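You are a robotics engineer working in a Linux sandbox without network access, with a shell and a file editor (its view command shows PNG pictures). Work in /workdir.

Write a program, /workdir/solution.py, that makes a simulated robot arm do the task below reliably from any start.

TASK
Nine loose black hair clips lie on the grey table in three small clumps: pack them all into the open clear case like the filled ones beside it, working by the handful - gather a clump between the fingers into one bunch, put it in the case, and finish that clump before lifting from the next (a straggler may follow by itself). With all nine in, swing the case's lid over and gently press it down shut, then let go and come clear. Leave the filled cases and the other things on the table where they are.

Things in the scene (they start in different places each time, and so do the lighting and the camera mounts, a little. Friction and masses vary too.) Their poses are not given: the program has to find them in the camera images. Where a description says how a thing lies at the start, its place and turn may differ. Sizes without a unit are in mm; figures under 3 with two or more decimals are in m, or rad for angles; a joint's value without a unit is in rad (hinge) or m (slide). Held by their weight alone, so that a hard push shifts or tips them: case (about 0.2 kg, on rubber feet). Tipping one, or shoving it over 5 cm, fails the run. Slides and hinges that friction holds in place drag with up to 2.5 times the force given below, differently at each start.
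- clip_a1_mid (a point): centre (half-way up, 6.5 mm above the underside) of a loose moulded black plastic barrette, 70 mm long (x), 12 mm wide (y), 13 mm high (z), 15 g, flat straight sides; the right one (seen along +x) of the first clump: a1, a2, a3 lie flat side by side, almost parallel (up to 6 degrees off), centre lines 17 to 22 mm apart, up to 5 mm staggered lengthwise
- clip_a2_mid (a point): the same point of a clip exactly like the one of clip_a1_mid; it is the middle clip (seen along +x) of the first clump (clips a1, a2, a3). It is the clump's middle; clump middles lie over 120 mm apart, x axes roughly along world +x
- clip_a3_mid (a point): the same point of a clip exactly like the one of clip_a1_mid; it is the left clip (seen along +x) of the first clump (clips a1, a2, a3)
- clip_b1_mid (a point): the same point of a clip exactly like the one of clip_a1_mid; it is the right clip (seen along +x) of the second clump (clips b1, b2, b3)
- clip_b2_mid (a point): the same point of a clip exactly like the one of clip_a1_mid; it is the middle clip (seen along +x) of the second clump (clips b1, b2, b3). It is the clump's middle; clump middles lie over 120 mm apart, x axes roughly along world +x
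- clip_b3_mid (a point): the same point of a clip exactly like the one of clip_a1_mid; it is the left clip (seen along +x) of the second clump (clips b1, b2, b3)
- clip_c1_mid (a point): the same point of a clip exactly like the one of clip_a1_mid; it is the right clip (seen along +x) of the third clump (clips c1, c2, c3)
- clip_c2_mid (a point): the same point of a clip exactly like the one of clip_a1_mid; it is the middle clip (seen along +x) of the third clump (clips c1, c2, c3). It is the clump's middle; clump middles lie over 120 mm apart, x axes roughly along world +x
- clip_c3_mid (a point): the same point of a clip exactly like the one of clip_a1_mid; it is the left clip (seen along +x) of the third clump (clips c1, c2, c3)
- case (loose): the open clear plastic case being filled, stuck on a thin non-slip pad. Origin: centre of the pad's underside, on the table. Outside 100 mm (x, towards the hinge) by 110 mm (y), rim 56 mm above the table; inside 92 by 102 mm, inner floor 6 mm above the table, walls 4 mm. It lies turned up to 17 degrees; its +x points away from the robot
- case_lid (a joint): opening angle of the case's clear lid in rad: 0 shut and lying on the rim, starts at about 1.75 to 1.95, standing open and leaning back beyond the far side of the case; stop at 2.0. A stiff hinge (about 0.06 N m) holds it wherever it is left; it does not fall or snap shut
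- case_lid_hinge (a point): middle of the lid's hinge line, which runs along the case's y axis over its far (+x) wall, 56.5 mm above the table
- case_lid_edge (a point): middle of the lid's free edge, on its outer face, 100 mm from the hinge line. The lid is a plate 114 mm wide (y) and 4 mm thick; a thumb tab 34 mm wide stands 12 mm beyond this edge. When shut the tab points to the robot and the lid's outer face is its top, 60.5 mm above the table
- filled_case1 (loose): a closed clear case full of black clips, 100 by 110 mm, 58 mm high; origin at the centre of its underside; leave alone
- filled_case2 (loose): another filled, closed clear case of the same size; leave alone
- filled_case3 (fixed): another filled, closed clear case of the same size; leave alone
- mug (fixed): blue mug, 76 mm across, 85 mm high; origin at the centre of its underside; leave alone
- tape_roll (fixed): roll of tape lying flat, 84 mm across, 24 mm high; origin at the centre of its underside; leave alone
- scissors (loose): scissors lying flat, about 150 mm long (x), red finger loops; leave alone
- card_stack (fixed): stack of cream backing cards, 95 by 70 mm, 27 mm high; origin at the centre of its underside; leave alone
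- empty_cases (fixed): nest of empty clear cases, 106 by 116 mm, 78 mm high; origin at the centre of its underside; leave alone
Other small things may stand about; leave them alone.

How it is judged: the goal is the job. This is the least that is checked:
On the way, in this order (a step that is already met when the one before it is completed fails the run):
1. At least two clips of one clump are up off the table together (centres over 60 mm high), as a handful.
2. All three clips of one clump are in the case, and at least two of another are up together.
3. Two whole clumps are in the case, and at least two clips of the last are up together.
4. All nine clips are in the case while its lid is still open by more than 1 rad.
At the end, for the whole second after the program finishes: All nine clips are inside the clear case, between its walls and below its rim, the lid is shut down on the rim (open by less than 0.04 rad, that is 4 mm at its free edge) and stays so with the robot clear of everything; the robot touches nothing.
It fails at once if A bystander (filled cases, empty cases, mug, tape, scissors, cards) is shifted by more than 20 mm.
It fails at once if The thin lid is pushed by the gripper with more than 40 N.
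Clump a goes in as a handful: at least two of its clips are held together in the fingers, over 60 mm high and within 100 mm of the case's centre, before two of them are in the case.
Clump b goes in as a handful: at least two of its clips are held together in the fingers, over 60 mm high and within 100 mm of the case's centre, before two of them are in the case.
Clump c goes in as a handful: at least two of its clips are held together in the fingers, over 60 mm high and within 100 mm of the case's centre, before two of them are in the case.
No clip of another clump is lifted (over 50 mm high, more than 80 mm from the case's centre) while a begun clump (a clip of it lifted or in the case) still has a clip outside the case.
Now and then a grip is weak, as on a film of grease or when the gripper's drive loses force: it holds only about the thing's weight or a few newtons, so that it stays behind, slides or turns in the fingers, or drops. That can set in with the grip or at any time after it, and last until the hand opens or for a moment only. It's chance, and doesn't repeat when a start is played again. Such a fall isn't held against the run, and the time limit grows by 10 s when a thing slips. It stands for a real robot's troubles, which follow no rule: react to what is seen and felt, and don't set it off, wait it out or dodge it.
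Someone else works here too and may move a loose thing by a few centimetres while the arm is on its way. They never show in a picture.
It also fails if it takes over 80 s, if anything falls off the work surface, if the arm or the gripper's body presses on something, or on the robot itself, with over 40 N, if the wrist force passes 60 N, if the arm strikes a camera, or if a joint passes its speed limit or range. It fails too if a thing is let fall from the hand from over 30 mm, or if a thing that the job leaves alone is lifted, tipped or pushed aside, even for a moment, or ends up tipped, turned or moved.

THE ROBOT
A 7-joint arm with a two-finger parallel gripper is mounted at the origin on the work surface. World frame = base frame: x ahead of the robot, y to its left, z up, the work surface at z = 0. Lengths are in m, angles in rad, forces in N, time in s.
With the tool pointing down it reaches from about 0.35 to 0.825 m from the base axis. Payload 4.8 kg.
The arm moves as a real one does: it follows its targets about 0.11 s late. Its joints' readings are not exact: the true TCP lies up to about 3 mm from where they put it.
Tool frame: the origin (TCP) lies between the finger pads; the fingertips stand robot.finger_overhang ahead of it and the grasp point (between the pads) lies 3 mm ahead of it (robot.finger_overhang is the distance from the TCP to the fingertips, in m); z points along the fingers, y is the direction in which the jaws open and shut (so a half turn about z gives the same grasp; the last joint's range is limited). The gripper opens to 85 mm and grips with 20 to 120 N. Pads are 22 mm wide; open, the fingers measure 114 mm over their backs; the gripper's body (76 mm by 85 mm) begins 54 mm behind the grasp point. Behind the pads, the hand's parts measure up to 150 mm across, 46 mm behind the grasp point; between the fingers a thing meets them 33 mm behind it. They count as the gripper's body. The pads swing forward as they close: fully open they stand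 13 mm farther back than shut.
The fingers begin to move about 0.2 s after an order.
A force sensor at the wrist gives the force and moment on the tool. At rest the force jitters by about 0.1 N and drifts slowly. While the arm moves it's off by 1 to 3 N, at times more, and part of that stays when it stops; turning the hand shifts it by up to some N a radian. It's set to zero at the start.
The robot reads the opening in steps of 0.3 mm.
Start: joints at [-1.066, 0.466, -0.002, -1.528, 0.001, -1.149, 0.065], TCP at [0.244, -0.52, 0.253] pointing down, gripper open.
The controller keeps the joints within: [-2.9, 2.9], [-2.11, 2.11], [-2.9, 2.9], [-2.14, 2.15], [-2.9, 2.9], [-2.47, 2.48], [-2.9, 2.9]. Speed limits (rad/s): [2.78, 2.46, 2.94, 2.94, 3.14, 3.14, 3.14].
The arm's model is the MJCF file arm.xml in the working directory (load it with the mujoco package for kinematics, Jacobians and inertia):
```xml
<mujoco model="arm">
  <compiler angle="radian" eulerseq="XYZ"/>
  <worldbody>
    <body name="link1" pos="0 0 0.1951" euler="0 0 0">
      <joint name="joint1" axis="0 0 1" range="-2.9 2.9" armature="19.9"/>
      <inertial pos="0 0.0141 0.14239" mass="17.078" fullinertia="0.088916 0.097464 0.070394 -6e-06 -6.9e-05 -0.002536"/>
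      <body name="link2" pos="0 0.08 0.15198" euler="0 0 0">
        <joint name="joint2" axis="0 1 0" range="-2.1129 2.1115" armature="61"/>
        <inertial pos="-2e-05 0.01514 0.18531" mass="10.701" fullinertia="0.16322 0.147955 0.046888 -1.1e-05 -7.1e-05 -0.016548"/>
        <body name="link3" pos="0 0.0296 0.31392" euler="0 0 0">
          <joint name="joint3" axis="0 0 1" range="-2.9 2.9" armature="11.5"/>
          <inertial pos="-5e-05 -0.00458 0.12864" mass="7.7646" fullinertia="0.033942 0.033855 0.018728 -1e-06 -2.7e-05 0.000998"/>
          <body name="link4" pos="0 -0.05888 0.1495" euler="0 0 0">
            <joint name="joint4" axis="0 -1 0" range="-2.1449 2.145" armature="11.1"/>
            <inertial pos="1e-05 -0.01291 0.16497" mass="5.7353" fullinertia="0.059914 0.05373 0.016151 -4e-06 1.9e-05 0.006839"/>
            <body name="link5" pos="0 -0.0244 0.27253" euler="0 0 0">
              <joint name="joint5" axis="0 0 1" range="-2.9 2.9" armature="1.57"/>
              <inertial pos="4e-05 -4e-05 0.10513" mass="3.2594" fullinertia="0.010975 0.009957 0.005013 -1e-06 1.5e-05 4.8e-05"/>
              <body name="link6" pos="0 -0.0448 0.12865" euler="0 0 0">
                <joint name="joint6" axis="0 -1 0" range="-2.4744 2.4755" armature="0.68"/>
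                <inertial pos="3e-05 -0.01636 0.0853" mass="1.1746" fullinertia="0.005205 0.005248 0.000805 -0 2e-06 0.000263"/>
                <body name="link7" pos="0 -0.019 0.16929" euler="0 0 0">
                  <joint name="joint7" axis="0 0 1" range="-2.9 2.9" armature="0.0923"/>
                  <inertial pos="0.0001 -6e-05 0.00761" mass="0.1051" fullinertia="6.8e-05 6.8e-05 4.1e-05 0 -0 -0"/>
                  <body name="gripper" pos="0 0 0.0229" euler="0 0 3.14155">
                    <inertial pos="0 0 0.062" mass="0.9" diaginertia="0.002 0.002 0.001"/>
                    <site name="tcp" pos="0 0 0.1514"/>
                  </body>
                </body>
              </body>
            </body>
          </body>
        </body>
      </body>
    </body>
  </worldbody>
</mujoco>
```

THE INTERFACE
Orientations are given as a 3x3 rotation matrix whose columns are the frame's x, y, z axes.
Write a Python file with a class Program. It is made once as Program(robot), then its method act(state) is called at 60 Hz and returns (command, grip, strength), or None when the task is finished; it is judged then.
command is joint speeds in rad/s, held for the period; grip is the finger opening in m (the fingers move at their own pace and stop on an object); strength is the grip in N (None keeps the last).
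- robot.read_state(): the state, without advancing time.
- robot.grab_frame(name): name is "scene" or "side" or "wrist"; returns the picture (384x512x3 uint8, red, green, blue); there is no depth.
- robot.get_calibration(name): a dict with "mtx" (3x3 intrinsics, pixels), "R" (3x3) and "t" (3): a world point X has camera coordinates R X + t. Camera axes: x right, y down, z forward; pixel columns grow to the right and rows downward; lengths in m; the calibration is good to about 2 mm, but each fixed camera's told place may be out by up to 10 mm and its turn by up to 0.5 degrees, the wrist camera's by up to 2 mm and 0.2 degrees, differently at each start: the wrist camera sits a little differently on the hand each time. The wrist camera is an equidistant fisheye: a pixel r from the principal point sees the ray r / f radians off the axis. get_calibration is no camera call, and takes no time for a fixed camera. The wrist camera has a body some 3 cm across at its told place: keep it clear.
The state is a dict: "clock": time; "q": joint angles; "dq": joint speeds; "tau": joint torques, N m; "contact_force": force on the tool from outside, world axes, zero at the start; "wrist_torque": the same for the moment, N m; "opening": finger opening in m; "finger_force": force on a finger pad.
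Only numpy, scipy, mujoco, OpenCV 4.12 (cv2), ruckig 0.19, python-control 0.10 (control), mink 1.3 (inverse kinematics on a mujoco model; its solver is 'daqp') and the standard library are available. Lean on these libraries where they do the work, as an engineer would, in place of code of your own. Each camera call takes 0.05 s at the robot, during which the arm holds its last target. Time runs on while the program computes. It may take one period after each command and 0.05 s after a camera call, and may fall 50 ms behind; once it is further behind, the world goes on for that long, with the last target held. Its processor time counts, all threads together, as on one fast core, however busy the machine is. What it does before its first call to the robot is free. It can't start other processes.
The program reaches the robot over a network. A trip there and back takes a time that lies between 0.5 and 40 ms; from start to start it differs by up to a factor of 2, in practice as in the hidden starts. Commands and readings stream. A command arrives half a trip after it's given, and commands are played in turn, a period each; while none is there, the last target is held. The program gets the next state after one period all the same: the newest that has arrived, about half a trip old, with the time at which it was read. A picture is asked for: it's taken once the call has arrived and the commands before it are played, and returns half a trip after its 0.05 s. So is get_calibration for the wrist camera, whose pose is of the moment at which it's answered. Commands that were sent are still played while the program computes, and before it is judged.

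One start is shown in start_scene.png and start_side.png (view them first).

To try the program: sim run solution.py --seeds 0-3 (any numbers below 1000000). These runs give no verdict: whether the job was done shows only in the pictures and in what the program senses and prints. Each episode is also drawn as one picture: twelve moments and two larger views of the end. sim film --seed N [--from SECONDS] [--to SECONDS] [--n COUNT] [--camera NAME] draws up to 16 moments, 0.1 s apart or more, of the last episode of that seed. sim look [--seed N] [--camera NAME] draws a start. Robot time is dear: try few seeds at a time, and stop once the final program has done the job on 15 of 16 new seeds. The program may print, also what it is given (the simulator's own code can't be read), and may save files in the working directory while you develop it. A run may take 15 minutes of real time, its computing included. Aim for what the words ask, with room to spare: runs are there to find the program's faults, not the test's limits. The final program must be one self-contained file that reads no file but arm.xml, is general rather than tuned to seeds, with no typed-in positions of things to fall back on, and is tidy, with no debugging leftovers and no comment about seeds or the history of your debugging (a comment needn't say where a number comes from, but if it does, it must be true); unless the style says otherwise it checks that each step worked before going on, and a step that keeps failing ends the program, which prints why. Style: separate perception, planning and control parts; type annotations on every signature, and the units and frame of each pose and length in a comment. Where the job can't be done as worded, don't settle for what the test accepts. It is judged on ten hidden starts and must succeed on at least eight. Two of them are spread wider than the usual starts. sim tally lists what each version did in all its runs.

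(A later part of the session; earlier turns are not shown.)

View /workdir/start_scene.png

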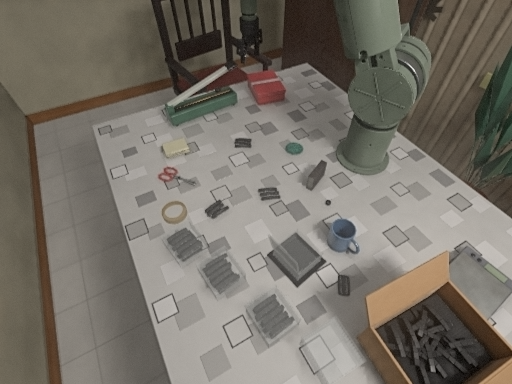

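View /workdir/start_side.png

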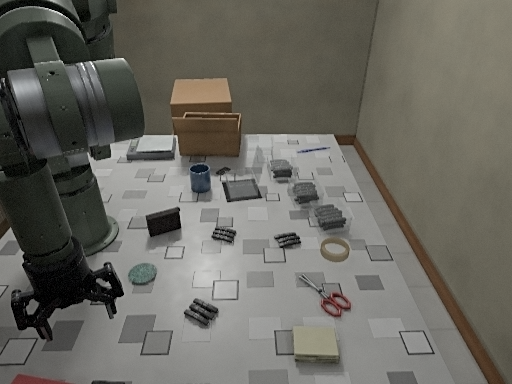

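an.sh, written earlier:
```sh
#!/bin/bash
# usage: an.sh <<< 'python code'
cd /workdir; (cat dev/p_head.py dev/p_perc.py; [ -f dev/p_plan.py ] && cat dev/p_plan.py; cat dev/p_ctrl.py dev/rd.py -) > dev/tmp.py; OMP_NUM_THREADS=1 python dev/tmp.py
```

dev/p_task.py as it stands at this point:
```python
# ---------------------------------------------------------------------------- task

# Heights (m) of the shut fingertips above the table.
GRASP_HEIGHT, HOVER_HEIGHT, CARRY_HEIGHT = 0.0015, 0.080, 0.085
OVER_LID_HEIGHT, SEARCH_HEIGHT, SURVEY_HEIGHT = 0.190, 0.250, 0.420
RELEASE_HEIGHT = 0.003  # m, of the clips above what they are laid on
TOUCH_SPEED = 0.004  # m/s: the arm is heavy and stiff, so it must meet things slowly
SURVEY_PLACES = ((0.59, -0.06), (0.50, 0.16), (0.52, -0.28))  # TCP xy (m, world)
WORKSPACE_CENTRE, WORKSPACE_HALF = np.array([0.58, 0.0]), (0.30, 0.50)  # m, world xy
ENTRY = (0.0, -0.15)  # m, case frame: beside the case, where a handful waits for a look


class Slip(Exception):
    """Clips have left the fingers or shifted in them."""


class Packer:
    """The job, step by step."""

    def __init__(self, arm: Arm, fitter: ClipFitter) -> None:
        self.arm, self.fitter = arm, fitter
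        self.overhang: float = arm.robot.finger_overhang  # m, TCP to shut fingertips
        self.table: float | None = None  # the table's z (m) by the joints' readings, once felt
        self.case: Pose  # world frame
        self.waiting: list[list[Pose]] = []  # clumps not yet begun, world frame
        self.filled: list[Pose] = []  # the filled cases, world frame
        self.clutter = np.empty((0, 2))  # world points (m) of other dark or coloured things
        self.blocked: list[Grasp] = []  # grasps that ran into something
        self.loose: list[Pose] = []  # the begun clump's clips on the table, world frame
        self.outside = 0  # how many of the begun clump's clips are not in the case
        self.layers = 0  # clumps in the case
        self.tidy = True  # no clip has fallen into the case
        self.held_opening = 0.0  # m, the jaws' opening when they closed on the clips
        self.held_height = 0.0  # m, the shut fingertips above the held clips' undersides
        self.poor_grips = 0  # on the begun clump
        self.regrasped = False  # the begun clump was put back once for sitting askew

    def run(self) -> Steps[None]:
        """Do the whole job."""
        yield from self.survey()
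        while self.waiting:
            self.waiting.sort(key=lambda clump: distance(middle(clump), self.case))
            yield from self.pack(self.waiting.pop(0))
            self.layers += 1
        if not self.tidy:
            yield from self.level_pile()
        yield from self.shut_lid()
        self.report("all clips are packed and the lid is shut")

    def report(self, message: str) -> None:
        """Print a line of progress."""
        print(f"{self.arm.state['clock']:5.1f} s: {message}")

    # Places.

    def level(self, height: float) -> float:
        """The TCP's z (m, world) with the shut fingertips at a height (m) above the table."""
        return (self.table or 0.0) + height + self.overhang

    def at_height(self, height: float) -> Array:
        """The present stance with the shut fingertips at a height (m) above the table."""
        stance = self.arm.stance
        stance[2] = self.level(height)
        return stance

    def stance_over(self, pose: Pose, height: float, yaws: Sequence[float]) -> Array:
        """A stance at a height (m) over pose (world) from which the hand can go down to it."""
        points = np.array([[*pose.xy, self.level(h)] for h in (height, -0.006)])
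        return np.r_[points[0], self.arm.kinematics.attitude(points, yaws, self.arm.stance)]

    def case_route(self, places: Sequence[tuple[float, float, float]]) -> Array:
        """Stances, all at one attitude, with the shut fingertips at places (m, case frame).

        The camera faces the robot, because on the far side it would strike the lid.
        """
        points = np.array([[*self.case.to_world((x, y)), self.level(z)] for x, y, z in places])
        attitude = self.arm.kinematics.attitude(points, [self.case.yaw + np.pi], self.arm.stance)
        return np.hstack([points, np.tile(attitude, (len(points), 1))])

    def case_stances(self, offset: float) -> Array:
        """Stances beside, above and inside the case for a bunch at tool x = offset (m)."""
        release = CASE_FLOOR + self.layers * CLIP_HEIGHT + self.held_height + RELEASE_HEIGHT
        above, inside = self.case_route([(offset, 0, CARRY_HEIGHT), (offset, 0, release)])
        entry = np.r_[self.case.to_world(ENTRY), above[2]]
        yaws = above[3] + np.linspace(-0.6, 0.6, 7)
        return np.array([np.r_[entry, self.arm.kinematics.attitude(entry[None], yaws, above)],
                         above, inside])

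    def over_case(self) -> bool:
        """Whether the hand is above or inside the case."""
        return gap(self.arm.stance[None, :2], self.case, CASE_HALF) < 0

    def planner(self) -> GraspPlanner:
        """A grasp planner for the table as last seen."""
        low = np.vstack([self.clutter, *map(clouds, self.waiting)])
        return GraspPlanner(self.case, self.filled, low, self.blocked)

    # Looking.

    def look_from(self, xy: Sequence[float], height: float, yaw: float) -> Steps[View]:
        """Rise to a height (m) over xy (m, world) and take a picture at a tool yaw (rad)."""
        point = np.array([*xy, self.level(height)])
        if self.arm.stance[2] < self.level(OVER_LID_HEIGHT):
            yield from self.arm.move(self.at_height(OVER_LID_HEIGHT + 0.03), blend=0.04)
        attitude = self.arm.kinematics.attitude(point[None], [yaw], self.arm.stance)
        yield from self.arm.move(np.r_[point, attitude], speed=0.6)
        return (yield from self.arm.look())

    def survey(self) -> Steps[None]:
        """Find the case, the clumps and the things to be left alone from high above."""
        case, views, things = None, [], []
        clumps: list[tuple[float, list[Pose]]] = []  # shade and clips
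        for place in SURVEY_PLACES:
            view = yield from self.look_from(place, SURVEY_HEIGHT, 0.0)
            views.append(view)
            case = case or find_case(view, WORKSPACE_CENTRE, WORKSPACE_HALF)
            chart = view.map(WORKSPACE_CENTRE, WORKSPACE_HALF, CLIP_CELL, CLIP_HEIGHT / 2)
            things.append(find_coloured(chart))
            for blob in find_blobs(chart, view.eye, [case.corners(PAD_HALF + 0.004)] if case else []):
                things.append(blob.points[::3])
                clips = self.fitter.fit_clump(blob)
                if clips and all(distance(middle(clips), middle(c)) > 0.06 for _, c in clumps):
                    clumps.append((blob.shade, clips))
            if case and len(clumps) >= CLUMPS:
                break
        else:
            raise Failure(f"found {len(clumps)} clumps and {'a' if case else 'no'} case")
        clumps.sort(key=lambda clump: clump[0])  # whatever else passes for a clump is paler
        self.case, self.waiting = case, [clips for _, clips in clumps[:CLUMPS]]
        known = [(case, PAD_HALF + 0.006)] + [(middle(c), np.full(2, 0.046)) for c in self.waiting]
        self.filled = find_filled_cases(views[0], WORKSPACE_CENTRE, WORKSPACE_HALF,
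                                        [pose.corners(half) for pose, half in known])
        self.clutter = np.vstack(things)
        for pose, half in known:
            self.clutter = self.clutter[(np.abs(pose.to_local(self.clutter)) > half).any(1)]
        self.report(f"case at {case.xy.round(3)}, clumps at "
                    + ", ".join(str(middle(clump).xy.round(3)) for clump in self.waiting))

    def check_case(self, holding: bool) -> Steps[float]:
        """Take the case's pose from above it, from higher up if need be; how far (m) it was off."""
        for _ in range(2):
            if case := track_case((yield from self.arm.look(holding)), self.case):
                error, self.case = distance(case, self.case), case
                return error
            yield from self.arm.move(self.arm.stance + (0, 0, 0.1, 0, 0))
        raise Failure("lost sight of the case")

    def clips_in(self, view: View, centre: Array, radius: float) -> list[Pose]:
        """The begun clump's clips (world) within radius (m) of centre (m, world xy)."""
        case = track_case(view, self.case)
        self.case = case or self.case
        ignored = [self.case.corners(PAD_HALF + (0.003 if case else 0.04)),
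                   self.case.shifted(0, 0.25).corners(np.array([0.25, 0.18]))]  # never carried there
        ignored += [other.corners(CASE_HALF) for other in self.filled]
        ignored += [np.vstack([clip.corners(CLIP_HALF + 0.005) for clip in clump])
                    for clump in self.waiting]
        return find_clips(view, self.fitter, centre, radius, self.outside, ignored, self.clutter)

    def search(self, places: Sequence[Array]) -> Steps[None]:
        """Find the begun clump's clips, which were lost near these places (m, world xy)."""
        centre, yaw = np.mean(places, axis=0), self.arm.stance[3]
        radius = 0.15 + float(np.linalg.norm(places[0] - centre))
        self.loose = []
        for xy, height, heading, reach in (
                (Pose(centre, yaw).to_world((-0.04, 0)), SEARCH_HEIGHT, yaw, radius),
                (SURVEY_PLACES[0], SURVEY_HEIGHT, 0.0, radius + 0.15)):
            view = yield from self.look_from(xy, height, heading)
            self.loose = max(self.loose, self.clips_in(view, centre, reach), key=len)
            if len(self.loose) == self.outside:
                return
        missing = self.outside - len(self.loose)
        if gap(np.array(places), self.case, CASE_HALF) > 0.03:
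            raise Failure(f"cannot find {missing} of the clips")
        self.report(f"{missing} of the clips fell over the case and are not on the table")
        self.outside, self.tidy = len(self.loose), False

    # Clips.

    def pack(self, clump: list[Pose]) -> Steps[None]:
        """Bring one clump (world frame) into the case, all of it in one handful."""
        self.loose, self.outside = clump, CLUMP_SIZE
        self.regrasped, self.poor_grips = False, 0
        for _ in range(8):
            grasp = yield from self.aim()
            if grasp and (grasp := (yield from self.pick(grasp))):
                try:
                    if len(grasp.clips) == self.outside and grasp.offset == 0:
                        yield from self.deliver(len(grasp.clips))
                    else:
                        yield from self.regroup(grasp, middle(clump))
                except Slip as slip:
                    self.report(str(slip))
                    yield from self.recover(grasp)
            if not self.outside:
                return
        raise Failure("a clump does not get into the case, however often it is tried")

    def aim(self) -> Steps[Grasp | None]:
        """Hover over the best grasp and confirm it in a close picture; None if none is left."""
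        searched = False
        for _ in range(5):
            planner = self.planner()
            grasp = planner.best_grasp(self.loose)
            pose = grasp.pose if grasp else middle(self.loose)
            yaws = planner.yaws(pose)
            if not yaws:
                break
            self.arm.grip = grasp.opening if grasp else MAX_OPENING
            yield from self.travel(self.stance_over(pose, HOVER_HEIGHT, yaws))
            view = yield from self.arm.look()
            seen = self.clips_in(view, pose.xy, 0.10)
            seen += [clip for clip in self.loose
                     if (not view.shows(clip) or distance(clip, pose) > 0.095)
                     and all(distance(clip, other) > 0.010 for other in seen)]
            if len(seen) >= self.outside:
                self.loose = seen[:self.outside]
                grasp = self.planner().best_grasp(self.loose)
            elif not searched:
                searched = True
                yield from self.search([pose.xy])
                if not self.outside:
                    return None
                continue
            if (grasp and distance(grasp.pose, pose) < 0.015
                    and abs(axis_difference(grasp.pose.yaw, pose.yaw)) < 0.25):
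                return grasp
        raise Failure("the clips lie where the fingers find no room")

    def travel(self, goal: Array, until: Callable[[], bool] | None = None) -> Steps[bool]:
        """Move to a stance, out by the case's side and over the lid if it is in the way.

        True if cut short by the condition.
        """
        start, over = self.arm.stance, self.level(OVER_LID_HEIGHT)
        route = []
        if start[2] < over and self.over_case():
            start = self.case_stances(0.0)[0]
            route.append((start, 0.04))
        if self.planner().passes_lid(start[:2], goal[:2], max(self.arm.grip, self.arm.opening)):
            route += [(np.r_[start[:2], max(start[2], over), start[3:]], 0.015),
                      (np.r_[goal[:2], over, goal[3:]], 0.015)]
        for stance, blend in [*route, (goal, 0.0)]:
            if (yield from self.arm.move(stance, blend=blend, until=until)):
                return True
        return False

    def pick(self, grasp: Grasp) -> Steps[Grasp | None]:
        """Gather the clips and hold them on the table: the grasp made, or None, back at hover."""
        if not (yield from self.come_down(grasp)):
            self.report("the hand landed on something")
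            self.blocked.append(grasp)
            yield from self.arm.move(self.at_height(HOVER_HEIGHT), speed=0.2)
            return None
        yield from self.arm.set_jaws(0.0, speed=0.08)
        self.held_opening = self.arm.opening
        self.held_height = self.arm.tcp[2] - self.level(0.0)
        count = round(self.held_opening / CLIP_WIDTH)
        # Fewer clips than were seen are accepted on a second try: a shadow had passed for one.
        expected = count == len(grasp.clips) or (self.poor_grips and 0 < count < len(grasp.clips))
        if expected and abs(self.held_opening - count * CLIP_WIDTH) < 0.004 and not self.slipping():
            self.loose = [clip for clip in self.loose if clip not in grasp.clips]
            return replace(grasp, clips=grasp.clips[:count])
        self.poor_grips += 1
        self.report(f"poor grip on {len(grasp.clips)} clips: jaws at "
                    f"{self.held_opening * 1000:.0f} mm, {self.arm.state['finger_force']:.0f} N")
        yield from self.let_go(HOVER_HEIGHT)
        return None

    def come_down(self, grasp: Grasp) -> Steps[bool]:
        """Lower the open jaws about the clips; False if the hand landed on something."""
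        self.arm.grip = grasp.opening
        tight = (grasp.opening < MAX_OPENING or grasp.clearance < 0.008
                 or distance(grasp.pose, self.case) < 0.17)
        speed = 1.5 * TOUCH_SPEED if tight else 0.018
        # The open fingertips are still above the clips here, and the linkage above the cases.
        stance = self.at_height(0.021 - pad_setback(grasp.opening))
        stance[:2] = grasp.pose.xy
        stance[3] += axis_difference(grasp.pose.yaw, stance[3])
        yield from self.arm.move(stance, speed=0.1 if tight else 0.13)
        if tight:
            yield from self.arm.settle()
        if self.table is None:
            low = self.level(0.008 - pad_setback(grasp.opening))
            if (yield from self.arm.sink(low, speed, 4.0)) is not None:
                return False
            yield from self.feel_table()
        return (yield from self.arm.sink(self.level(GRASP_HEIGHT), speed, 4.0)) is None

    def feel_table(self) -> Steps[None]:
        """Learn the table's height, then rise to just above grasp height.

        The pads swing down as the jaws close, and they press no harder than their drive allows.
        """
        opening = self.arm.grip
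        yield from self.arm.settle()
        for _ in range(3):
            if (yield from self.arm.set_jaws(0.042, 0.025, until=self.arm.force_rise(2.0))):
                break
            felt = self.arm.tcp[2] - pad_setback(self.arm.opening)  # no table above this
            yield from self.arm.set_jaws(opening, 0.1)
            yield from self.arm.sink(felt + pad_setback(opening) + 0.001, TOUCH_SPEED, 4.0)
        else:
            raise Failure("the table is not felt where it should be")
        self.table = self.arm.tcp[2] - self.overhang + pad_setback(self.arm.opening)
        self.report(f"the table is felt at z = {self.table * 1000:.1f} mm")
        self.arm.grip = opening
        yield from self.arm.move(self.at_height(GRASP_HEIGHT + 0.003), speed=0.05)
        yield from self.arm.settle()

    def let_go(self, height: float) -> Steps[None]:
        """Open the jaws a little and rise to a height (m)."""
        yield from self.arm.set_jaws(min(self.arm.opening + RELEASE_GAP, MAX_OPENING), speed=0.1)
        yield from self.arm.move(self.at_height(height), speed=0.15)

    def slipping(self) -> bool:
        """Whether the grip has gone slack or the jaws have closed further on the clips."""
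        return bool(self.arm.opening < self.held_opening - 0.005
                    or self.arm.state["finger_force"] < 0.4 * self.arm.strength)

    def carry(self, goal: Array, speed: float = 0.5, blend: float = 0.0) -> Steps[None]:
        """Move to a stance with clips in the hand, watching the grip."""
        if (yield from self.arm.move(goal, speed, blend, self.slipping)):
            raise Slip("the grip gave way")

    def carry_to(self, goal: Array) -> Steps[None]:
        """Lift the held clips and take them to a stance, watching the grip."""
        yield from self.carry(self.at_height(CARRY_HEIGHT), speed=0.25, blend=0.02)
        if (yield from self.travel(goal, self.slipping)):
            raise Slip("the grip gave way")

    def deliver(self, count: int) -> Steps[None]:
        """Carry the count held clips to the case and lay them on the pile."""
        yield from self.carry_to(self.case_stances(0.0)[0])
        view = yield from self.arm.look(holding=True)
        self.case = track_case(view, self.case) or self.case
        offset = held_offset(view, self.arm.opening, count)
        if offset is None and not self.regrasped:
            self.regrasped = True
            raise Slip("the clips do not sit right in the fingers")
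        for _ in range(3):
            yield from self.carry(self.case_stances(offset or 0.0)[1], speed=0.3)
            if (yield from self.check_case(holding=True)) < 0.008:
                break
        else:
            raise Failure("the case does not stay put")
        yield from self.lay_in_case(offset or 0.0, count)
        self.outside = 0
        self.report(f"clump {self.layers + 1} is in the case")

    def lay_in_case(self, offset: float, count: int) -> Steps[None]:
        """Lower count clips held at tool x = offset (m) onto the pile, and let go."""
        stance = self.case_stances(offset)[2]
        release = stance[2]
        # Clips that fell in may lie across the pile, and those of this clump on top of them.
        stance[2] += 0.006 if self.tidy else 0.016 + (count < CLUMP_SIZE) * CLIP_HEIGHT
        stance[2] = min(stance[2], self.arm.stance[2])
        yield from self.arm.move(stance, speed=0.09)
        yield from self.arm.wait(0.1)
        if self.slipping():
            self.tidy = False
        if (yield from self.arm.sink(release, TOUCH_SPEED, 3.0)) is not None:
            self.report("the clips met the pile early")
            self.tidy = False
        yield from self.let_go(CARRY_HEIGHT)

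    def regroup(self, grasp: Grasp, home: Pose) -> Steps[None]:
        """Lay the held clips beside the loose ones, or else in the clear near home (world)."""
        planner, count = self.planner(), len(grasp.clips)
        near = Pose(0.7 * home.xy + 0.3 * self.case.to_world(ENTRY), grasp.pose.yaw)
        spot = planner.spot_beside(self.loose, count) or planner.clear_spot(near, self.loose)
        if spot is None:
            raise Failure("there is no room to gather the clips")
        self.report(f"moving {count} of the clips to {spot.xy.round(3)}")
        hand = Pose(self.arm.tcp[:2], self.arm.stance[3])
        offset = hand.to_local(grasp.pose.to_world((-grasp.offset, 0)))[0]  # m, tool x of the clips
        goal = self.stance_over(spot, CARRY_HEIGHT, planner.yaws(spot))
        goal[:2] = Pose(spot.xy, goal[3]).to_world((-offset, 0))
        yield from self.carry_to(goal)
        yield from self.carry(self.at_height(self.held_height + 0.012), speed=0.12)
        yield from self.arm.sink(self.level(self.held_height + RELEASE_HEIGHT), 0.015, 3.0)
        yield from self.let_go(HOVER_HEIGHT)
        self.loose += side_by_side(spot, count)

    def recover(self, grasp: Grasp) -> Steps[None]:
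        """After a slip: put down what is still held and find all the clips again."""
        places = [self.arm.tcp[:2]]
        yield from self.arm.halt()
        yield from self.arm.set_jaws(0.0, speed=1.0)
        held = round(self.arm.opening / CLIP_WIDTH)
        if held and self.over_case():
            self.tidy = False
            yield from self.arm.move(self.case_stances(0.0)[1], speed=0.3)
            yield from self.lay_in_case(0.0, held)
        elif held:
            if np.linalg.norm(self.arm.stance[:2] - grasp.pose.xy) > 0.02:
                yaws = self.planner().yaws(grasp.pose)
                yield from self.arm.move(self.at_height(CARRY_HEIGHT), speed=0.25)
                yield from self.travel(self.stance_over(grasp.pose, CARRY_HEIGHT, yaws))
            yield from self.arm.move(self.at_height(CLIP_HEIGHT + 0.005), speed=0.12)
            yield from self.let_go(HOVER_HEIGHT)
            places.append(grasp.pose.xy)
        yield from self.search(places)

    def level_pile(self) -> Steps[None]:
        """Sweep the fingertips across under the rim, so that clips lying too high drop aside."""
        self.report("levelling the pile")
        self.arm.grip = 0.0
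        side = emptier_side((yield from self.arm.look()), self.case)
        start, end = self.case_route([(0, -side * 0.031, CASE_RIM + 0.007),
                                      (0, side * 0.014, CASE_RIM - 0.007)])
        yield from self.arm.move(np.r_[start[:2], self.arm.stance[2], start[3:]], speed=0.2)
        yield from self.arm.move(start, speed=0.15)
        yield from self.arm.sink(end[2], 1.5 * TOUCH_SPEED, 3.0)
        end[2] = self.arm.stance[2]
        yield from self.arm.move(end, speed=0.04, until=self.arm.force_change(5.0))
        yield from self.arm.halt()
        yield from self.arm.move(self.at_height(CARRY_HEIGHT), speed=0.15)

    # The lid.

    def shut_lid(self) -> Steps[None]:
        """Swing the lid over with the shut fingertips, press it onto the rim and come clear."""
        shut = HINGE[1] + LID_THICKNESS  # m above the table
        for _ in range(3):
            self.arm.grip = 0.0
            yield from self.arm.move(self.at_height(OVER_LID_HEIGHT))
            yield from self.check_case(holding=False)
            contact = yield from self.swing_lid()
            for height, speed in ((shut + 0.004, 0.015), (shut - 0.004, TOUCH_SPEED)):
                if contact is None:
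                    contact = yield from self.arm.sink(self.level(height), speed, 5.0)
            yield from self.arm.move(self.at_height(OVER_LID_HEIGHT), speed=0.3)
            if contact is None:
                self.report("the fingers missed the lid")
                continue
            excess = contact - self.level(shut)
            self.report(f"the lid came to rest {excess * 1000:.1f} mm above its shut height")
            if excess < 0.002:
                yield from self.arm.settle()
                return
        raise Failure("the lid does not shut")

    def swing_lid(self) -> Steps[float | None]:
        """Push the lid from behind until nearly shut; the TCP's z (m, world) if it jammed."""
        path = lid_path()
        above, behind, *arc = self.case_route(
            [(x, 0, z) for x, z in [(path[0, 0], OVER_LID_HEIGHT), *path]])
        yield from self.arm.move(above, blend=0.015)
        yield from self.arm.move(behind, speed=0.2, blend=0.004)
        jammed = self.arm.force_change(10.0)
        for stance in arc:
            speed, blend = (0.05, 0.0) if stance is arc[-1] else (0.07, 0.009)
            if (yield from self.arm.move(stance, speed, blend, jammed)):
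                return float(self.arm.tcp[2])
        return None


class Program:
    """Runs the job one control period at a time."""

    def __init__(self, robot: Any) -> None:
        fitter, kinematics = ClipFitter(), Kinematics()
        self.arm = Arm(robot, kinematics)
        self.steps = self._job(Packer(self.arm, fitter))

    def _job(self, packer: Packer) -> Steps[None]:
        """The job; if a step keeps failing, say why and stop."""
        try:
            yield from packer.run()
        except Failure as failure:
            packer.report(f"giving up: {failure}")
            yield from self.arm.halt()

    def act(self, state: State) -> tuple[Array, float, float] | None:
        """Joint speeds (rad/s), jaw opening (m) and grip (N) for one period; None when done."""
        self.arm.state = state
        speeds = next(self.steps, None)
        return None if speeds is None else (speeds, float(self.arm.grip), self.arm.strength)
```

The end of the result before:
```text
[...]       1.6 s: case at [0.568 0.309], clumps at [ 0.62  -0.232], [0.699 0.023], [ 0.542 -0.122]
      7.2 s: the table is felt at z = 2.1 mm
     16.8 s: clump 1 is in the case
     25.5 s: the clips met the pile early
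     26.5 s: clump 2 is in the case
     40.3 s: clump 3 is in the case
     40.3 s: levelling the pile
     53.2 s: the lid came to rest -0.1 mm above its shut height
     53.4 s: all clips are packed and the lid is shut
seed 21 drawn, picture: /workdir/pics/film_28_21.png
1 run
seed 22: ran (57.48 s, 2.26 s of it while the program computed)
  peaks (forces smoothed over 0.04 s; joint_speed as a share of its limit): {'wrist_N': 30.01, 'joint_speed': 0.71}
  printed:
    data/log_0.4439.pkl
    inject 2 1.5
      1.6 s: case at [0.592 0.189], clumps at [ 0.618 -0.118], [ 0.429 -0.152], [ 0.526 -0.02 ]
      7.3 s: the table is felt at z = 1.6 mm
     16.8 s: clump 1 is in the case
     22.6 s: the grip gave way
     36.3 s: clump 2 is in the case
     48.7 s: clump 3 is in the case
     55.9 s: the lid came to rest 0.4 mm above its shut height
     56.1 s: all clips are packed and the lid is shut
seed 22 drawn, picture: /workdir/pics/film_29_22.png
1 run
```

```bash
cd /workdir && dev/an.sh <<'E'
S,T=load('0.4504'); trace(T,39.7,41,5); print()
S,T=load('0.4150'); print(fpeaks(T,7)); trace(T,12.8,14.7,6)
ims=[]
for k in ['0.4150','0.4308','0.4439']:
    S,T=load(k); print(k,fpeaks(T,7)); ims+=[cv2.resize(l['im'][60:300,140:420,::-1],None,fx=2.2,fy=2.2,interpolation=cv2.INTER_CUBIC) for l in S[-3:]]
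sheet(ims,3)
E
python - <<'E'
exec(open('dev/ed.py').read())
s=open('dev/p_task.py').read()
s=between(s,"        stance[2] += 0.006 if self.tidy","        if (yield from self.arm.sink(release",'''        stance[2] += 0.010 if self.tidy else 0.016 + (count < CLUMP_SIZE) * CLIP_HEIGHT
        stance[2] = min(stance[2], self.arm.stance[2])
        yield from self.carry(stance, speed=0.08)
        yield from self.arm.wait(0.1)
''')
s=sub(s,"self.arm.sink(release, TOUCH_SPEED, 3.0)","self.arm.sink(release, 1.25 * TOUCH_SPEED, 3.0)")
s=sub(s,'''< 0.4 * self.arm.strength)''','''< 0.4 * self.held_force)''')
s=sub(s,"        self.held_height = 0.0","        self.held_force = 0.0  # N, with which they should be holding them\n        self.held_height = 0.0")
s=sub(s,"        self.held_opening = self.arm.opening\n        self.held_height","        self.held_opening, self.held_force = self.arm.opening, self.arm.strength\n        self.held_height")
s=between(s,"        yield from self.arm.halt()\n        yield from self.arm.set_jaws(0.0, speed=1.0)","    def level_pile",'''        for _ in range(CLUMP_SIZE + 1):
            yield from self.arm.halt()
            yield from self.arm.set_jaws(0.0, speed=1.0)
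            self.held_opening, self.held_force = self.arm.opening, 0.0
            try:
                if self.held_opening > CLIP_WIDTH / 2:
                    yield from self.put_down(grasp)
                    places.append(self.arm.tcp[:2])
                break
            except Slip:
                places.append(self.arm.tcp[:2])
        yield from self.search(places)

    def put_down(self, grasp: Grasp) -> Steps[None]:
        """Lay what is still held in the case if that is below, else back where it came from."""
        if self.over_case():
            self.tidy = False
            if self.arm.stance[2] > self.level(CASE_RIM + 0.01):
                yield from self.carry(self.case_stances(0.0)[1], speed=0.3)
            yield from self.lay_in_case(0.0, round(self.held_opening / CLIP_WIDTH))
            return
        if np.linalg.norm(self.arm.stance[:2] - grasp.pose.xy) > 0.02:
            yaws = self.planner().yaws(grasp.pose)
            yield from self.carry_to(self.stance_over(grasp.pose, CARRY_HEIGHT, yaws))
        yield from self.carry(self.at_height(CLIP_HEIGHT + 0.006), speed=0.1)
        yield from self.let_go(HOVER_HEIGHT)

''')
s=sub(s,"radius = 0.15 + float(np.linalg.norm(places[0] - centre))","radius = 0.15 + float(np.linalg.norm(places - centre, axis=1).max())")
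open('dev/p_task.py','w').write(s)
E
```

View /workdir/pics/v0.png

```text
39.700 cmd [487.7 281.2 108.6] err [-1.9 -4.2 -0.6] F [ 0.2 -0.8 -0.3] o 35.3 g 0.0 ff 20.1 dq 0.176
39.783 cmd [487.6 281.3 108.6] err [-1.1  0.4 -0.6] F [ 1.3  0.1 -0.2] o 35.3 g 0.0 ff 20.1 dq 0.058
39.867 cmd [487.6 281.3 108.6] err [-1.   0.4 -0.8] F [ 1.6 -1.2 -0.2] o 35.3 g 0.0 ff 20.1 dq 0.017
39.950 cmd [487.6 281.3 108.6] err [-1.3  0.2 -0.8] F [ 1.5 -1.1 -0.2] o 35.3 g 0.0 ff 20.1 dq 0.007
40.133 cmd [487.6 281.2 107.4] err [-1.   0.5  0.7] F [ 2.  -1.6 -0.1] o 35.3 g 0.0 ff 20.1 dq 0.020
40.217 cmd [487.5 281.2 102.2] err [-0.2  0.8  6.2] F [ 2.  -1.3  0.2] o 35.3 g 0.0 ff 20.1 dq 0.012
40.300 cmd [487.5 281.   94.8] err [-0.2  0.4 11.8] F [ 0.4 -2.   0.5] o 35.3 g 0.0 ff 20.1 dq 0.103
40.383 cmd [487.4 280.9  87.3] err [ 3.2  2.2 15.3] F [ 1.6 -0.7 -0.8] o 35.3 g 0.0 ff 20.1 dq 0.208
40.467 cmd [487.3 280.8  79.8] err [ 5.5  3.5 16.2] F [ 2.3 -1.5  1. ] o 35.3 g 0.0 ff 20.1 dq 0.198
40.550 cmd [487.2 280.6  72.4] err [ 4.5  2.8 14. ] F [ 1.5 -0.3 -1.3] o 35.3 g 0.0 ff 20.1 dq 0.191
40.633 cmd [487.1 280.5  67.1] err [2.  1.1 9.1] F [ 1.  -2.5  0. ] o 38.4 g 0.0 ff 0.0 dq 0.181
40.717 cmd [487.1 280.5  65.9] err [0.5 0.  3. ] F [ 1.1 -1.3  0.6] o 38.4 g 0.0 ff 0.0 dq 0.114

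[(7.1, 34), (14.7, 58), (34.2, 9), (56.2, 13)]
12.825 cmd [543.7 313.4 103.6] err [-0.2  1.7  5. ] F [ 0.6 -0.5 -0.3] o 35.3 g 0.0 ff 20.3 dq 0.002
12.925 cmd [543.7 313.3  94.9] err [-0.4  1.7 12.3] F [-0.4 -1.   0.5] o 35.3 g 0.0 ff 20.3 dq 0.090
13.025 cmd [543.7 313.2  85.9] err [ 3.   4.1 16.4] F [ 2.6 -0.2  1.8] o 38.4 g 0.0 ff 0.0 dq 0.188
13.125 cmd [543.8 313.   76.9] err [ 2.8  3.5 15.3] F [ 1.7 -0.1  2.7] o 38.4 g 0.0 ff 0.0 dq 0.177
13.225 cmd [543.8 312.9  67.9] err [ 0.7  1.6 11.7] F [ 1.6 -0.7  1. ] o 25.1 g 0.0 ff 0.0 dq 0.172
13.325 cmd [543.8 312.8  58.9] err [-0.5  0.5  9.5] F [ 0.3 -1.   0.2] o 10.0 g 0.0 ff 0.0 dq 0.166
13.425 cmd [543.8 312.7  49.9] err [-0.4  0.6  9.4] F [-0.4 -0.8 -0.5] o 0.0 g 0.0 ff 0.0 dq 0.161
13.525 cmd [543.8 312.6  42.6] err [0.1 0.9 8.8] F [ 0.9 -0.7  1.3] o 0.0 g 0.0 ff 0.0 dq 0.156
13.625 cmd [543.8 312.5  40.9] err [0.5 1.1 4.4] F [ 0.4 -1.  -0.1] o 0.0 g 0.0 ff 0.0 dq 0.091
13.725 cmd [543.8 312.5  40.9] err [0.7 0.7 1.7] F [-1.3 -1.3 37.6] o -0.0 g 0.0 ff 18.6 dq 0.022
13.825 cmd [543.8 312.5  40.6] err [0.8 0.5 1.6] F [-3.  -2.4 49.3] o -0.0 g 0.0 ff 24.6 dq 0.001
13.925 cmd [543.8 312.5  40.2] err [0.8 0.5 2.1] F [-3.  -2.4 49.3] o -0.0 g 0.0 ff 24.5 dq 0.001
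14.025 cmd [543.8 312.5  39.8] err [0.9 0.5 2.4] F [-5.9 -3.3 50.4] o -0.0 g 0.0 ff 25.1 dq 0.007
14.125 cmd [543.8 312.5  39.4] err [0.9 0.5 2.8] F [-6.4 -3.5 50.3] o -0.0 g 0.0 ff 25.1 dq 0.001
14.225 cmd [543.8 312.5  39. ] err [1.  0.6 3.2] F [-9.1 -4.1 51.3] o -0.0 g 0.0 ff 25.6 dq 0.013
14.325 cmd [543.8 312.5  38.6] err [1.  0.6 3.6] F [-10.   -4.4  51.5] o -0.0 g 0.0 ff 25.7 dq 0.002
14.425 cmd [543.8 312.5  38.2] err [1.  0.6 4. ] F [-12.   -4.9  52.1] o -0.0 g 0.0 ff 26.0 dq 0.014
14.525 cmd [543.8 312.5  43.7] err [ 1.1  0.7 -1.5] F [-13.5  -5.4  52.8] o -0.0 g 5.0 ff 26.3 dq 0.001
14.625 cmd [543.8 312.5  43.7] err [ 1.1  0.7 -1.3] F [-14.5  -5.1  43.5] o -0.0 g 5.0 ff 21.7 dq 0.002
0.4150 [(7.1, 34), (14.7, 58), (34.2, 9), (56.2, 13)]
0.4308 [(0.7, 7), (7.3, 33), (25.5, 10), (52.5, 12)]
0.4439 [(7.4, 35), (30.2, 22), (41.4, 9), (55.1, 8)]
```

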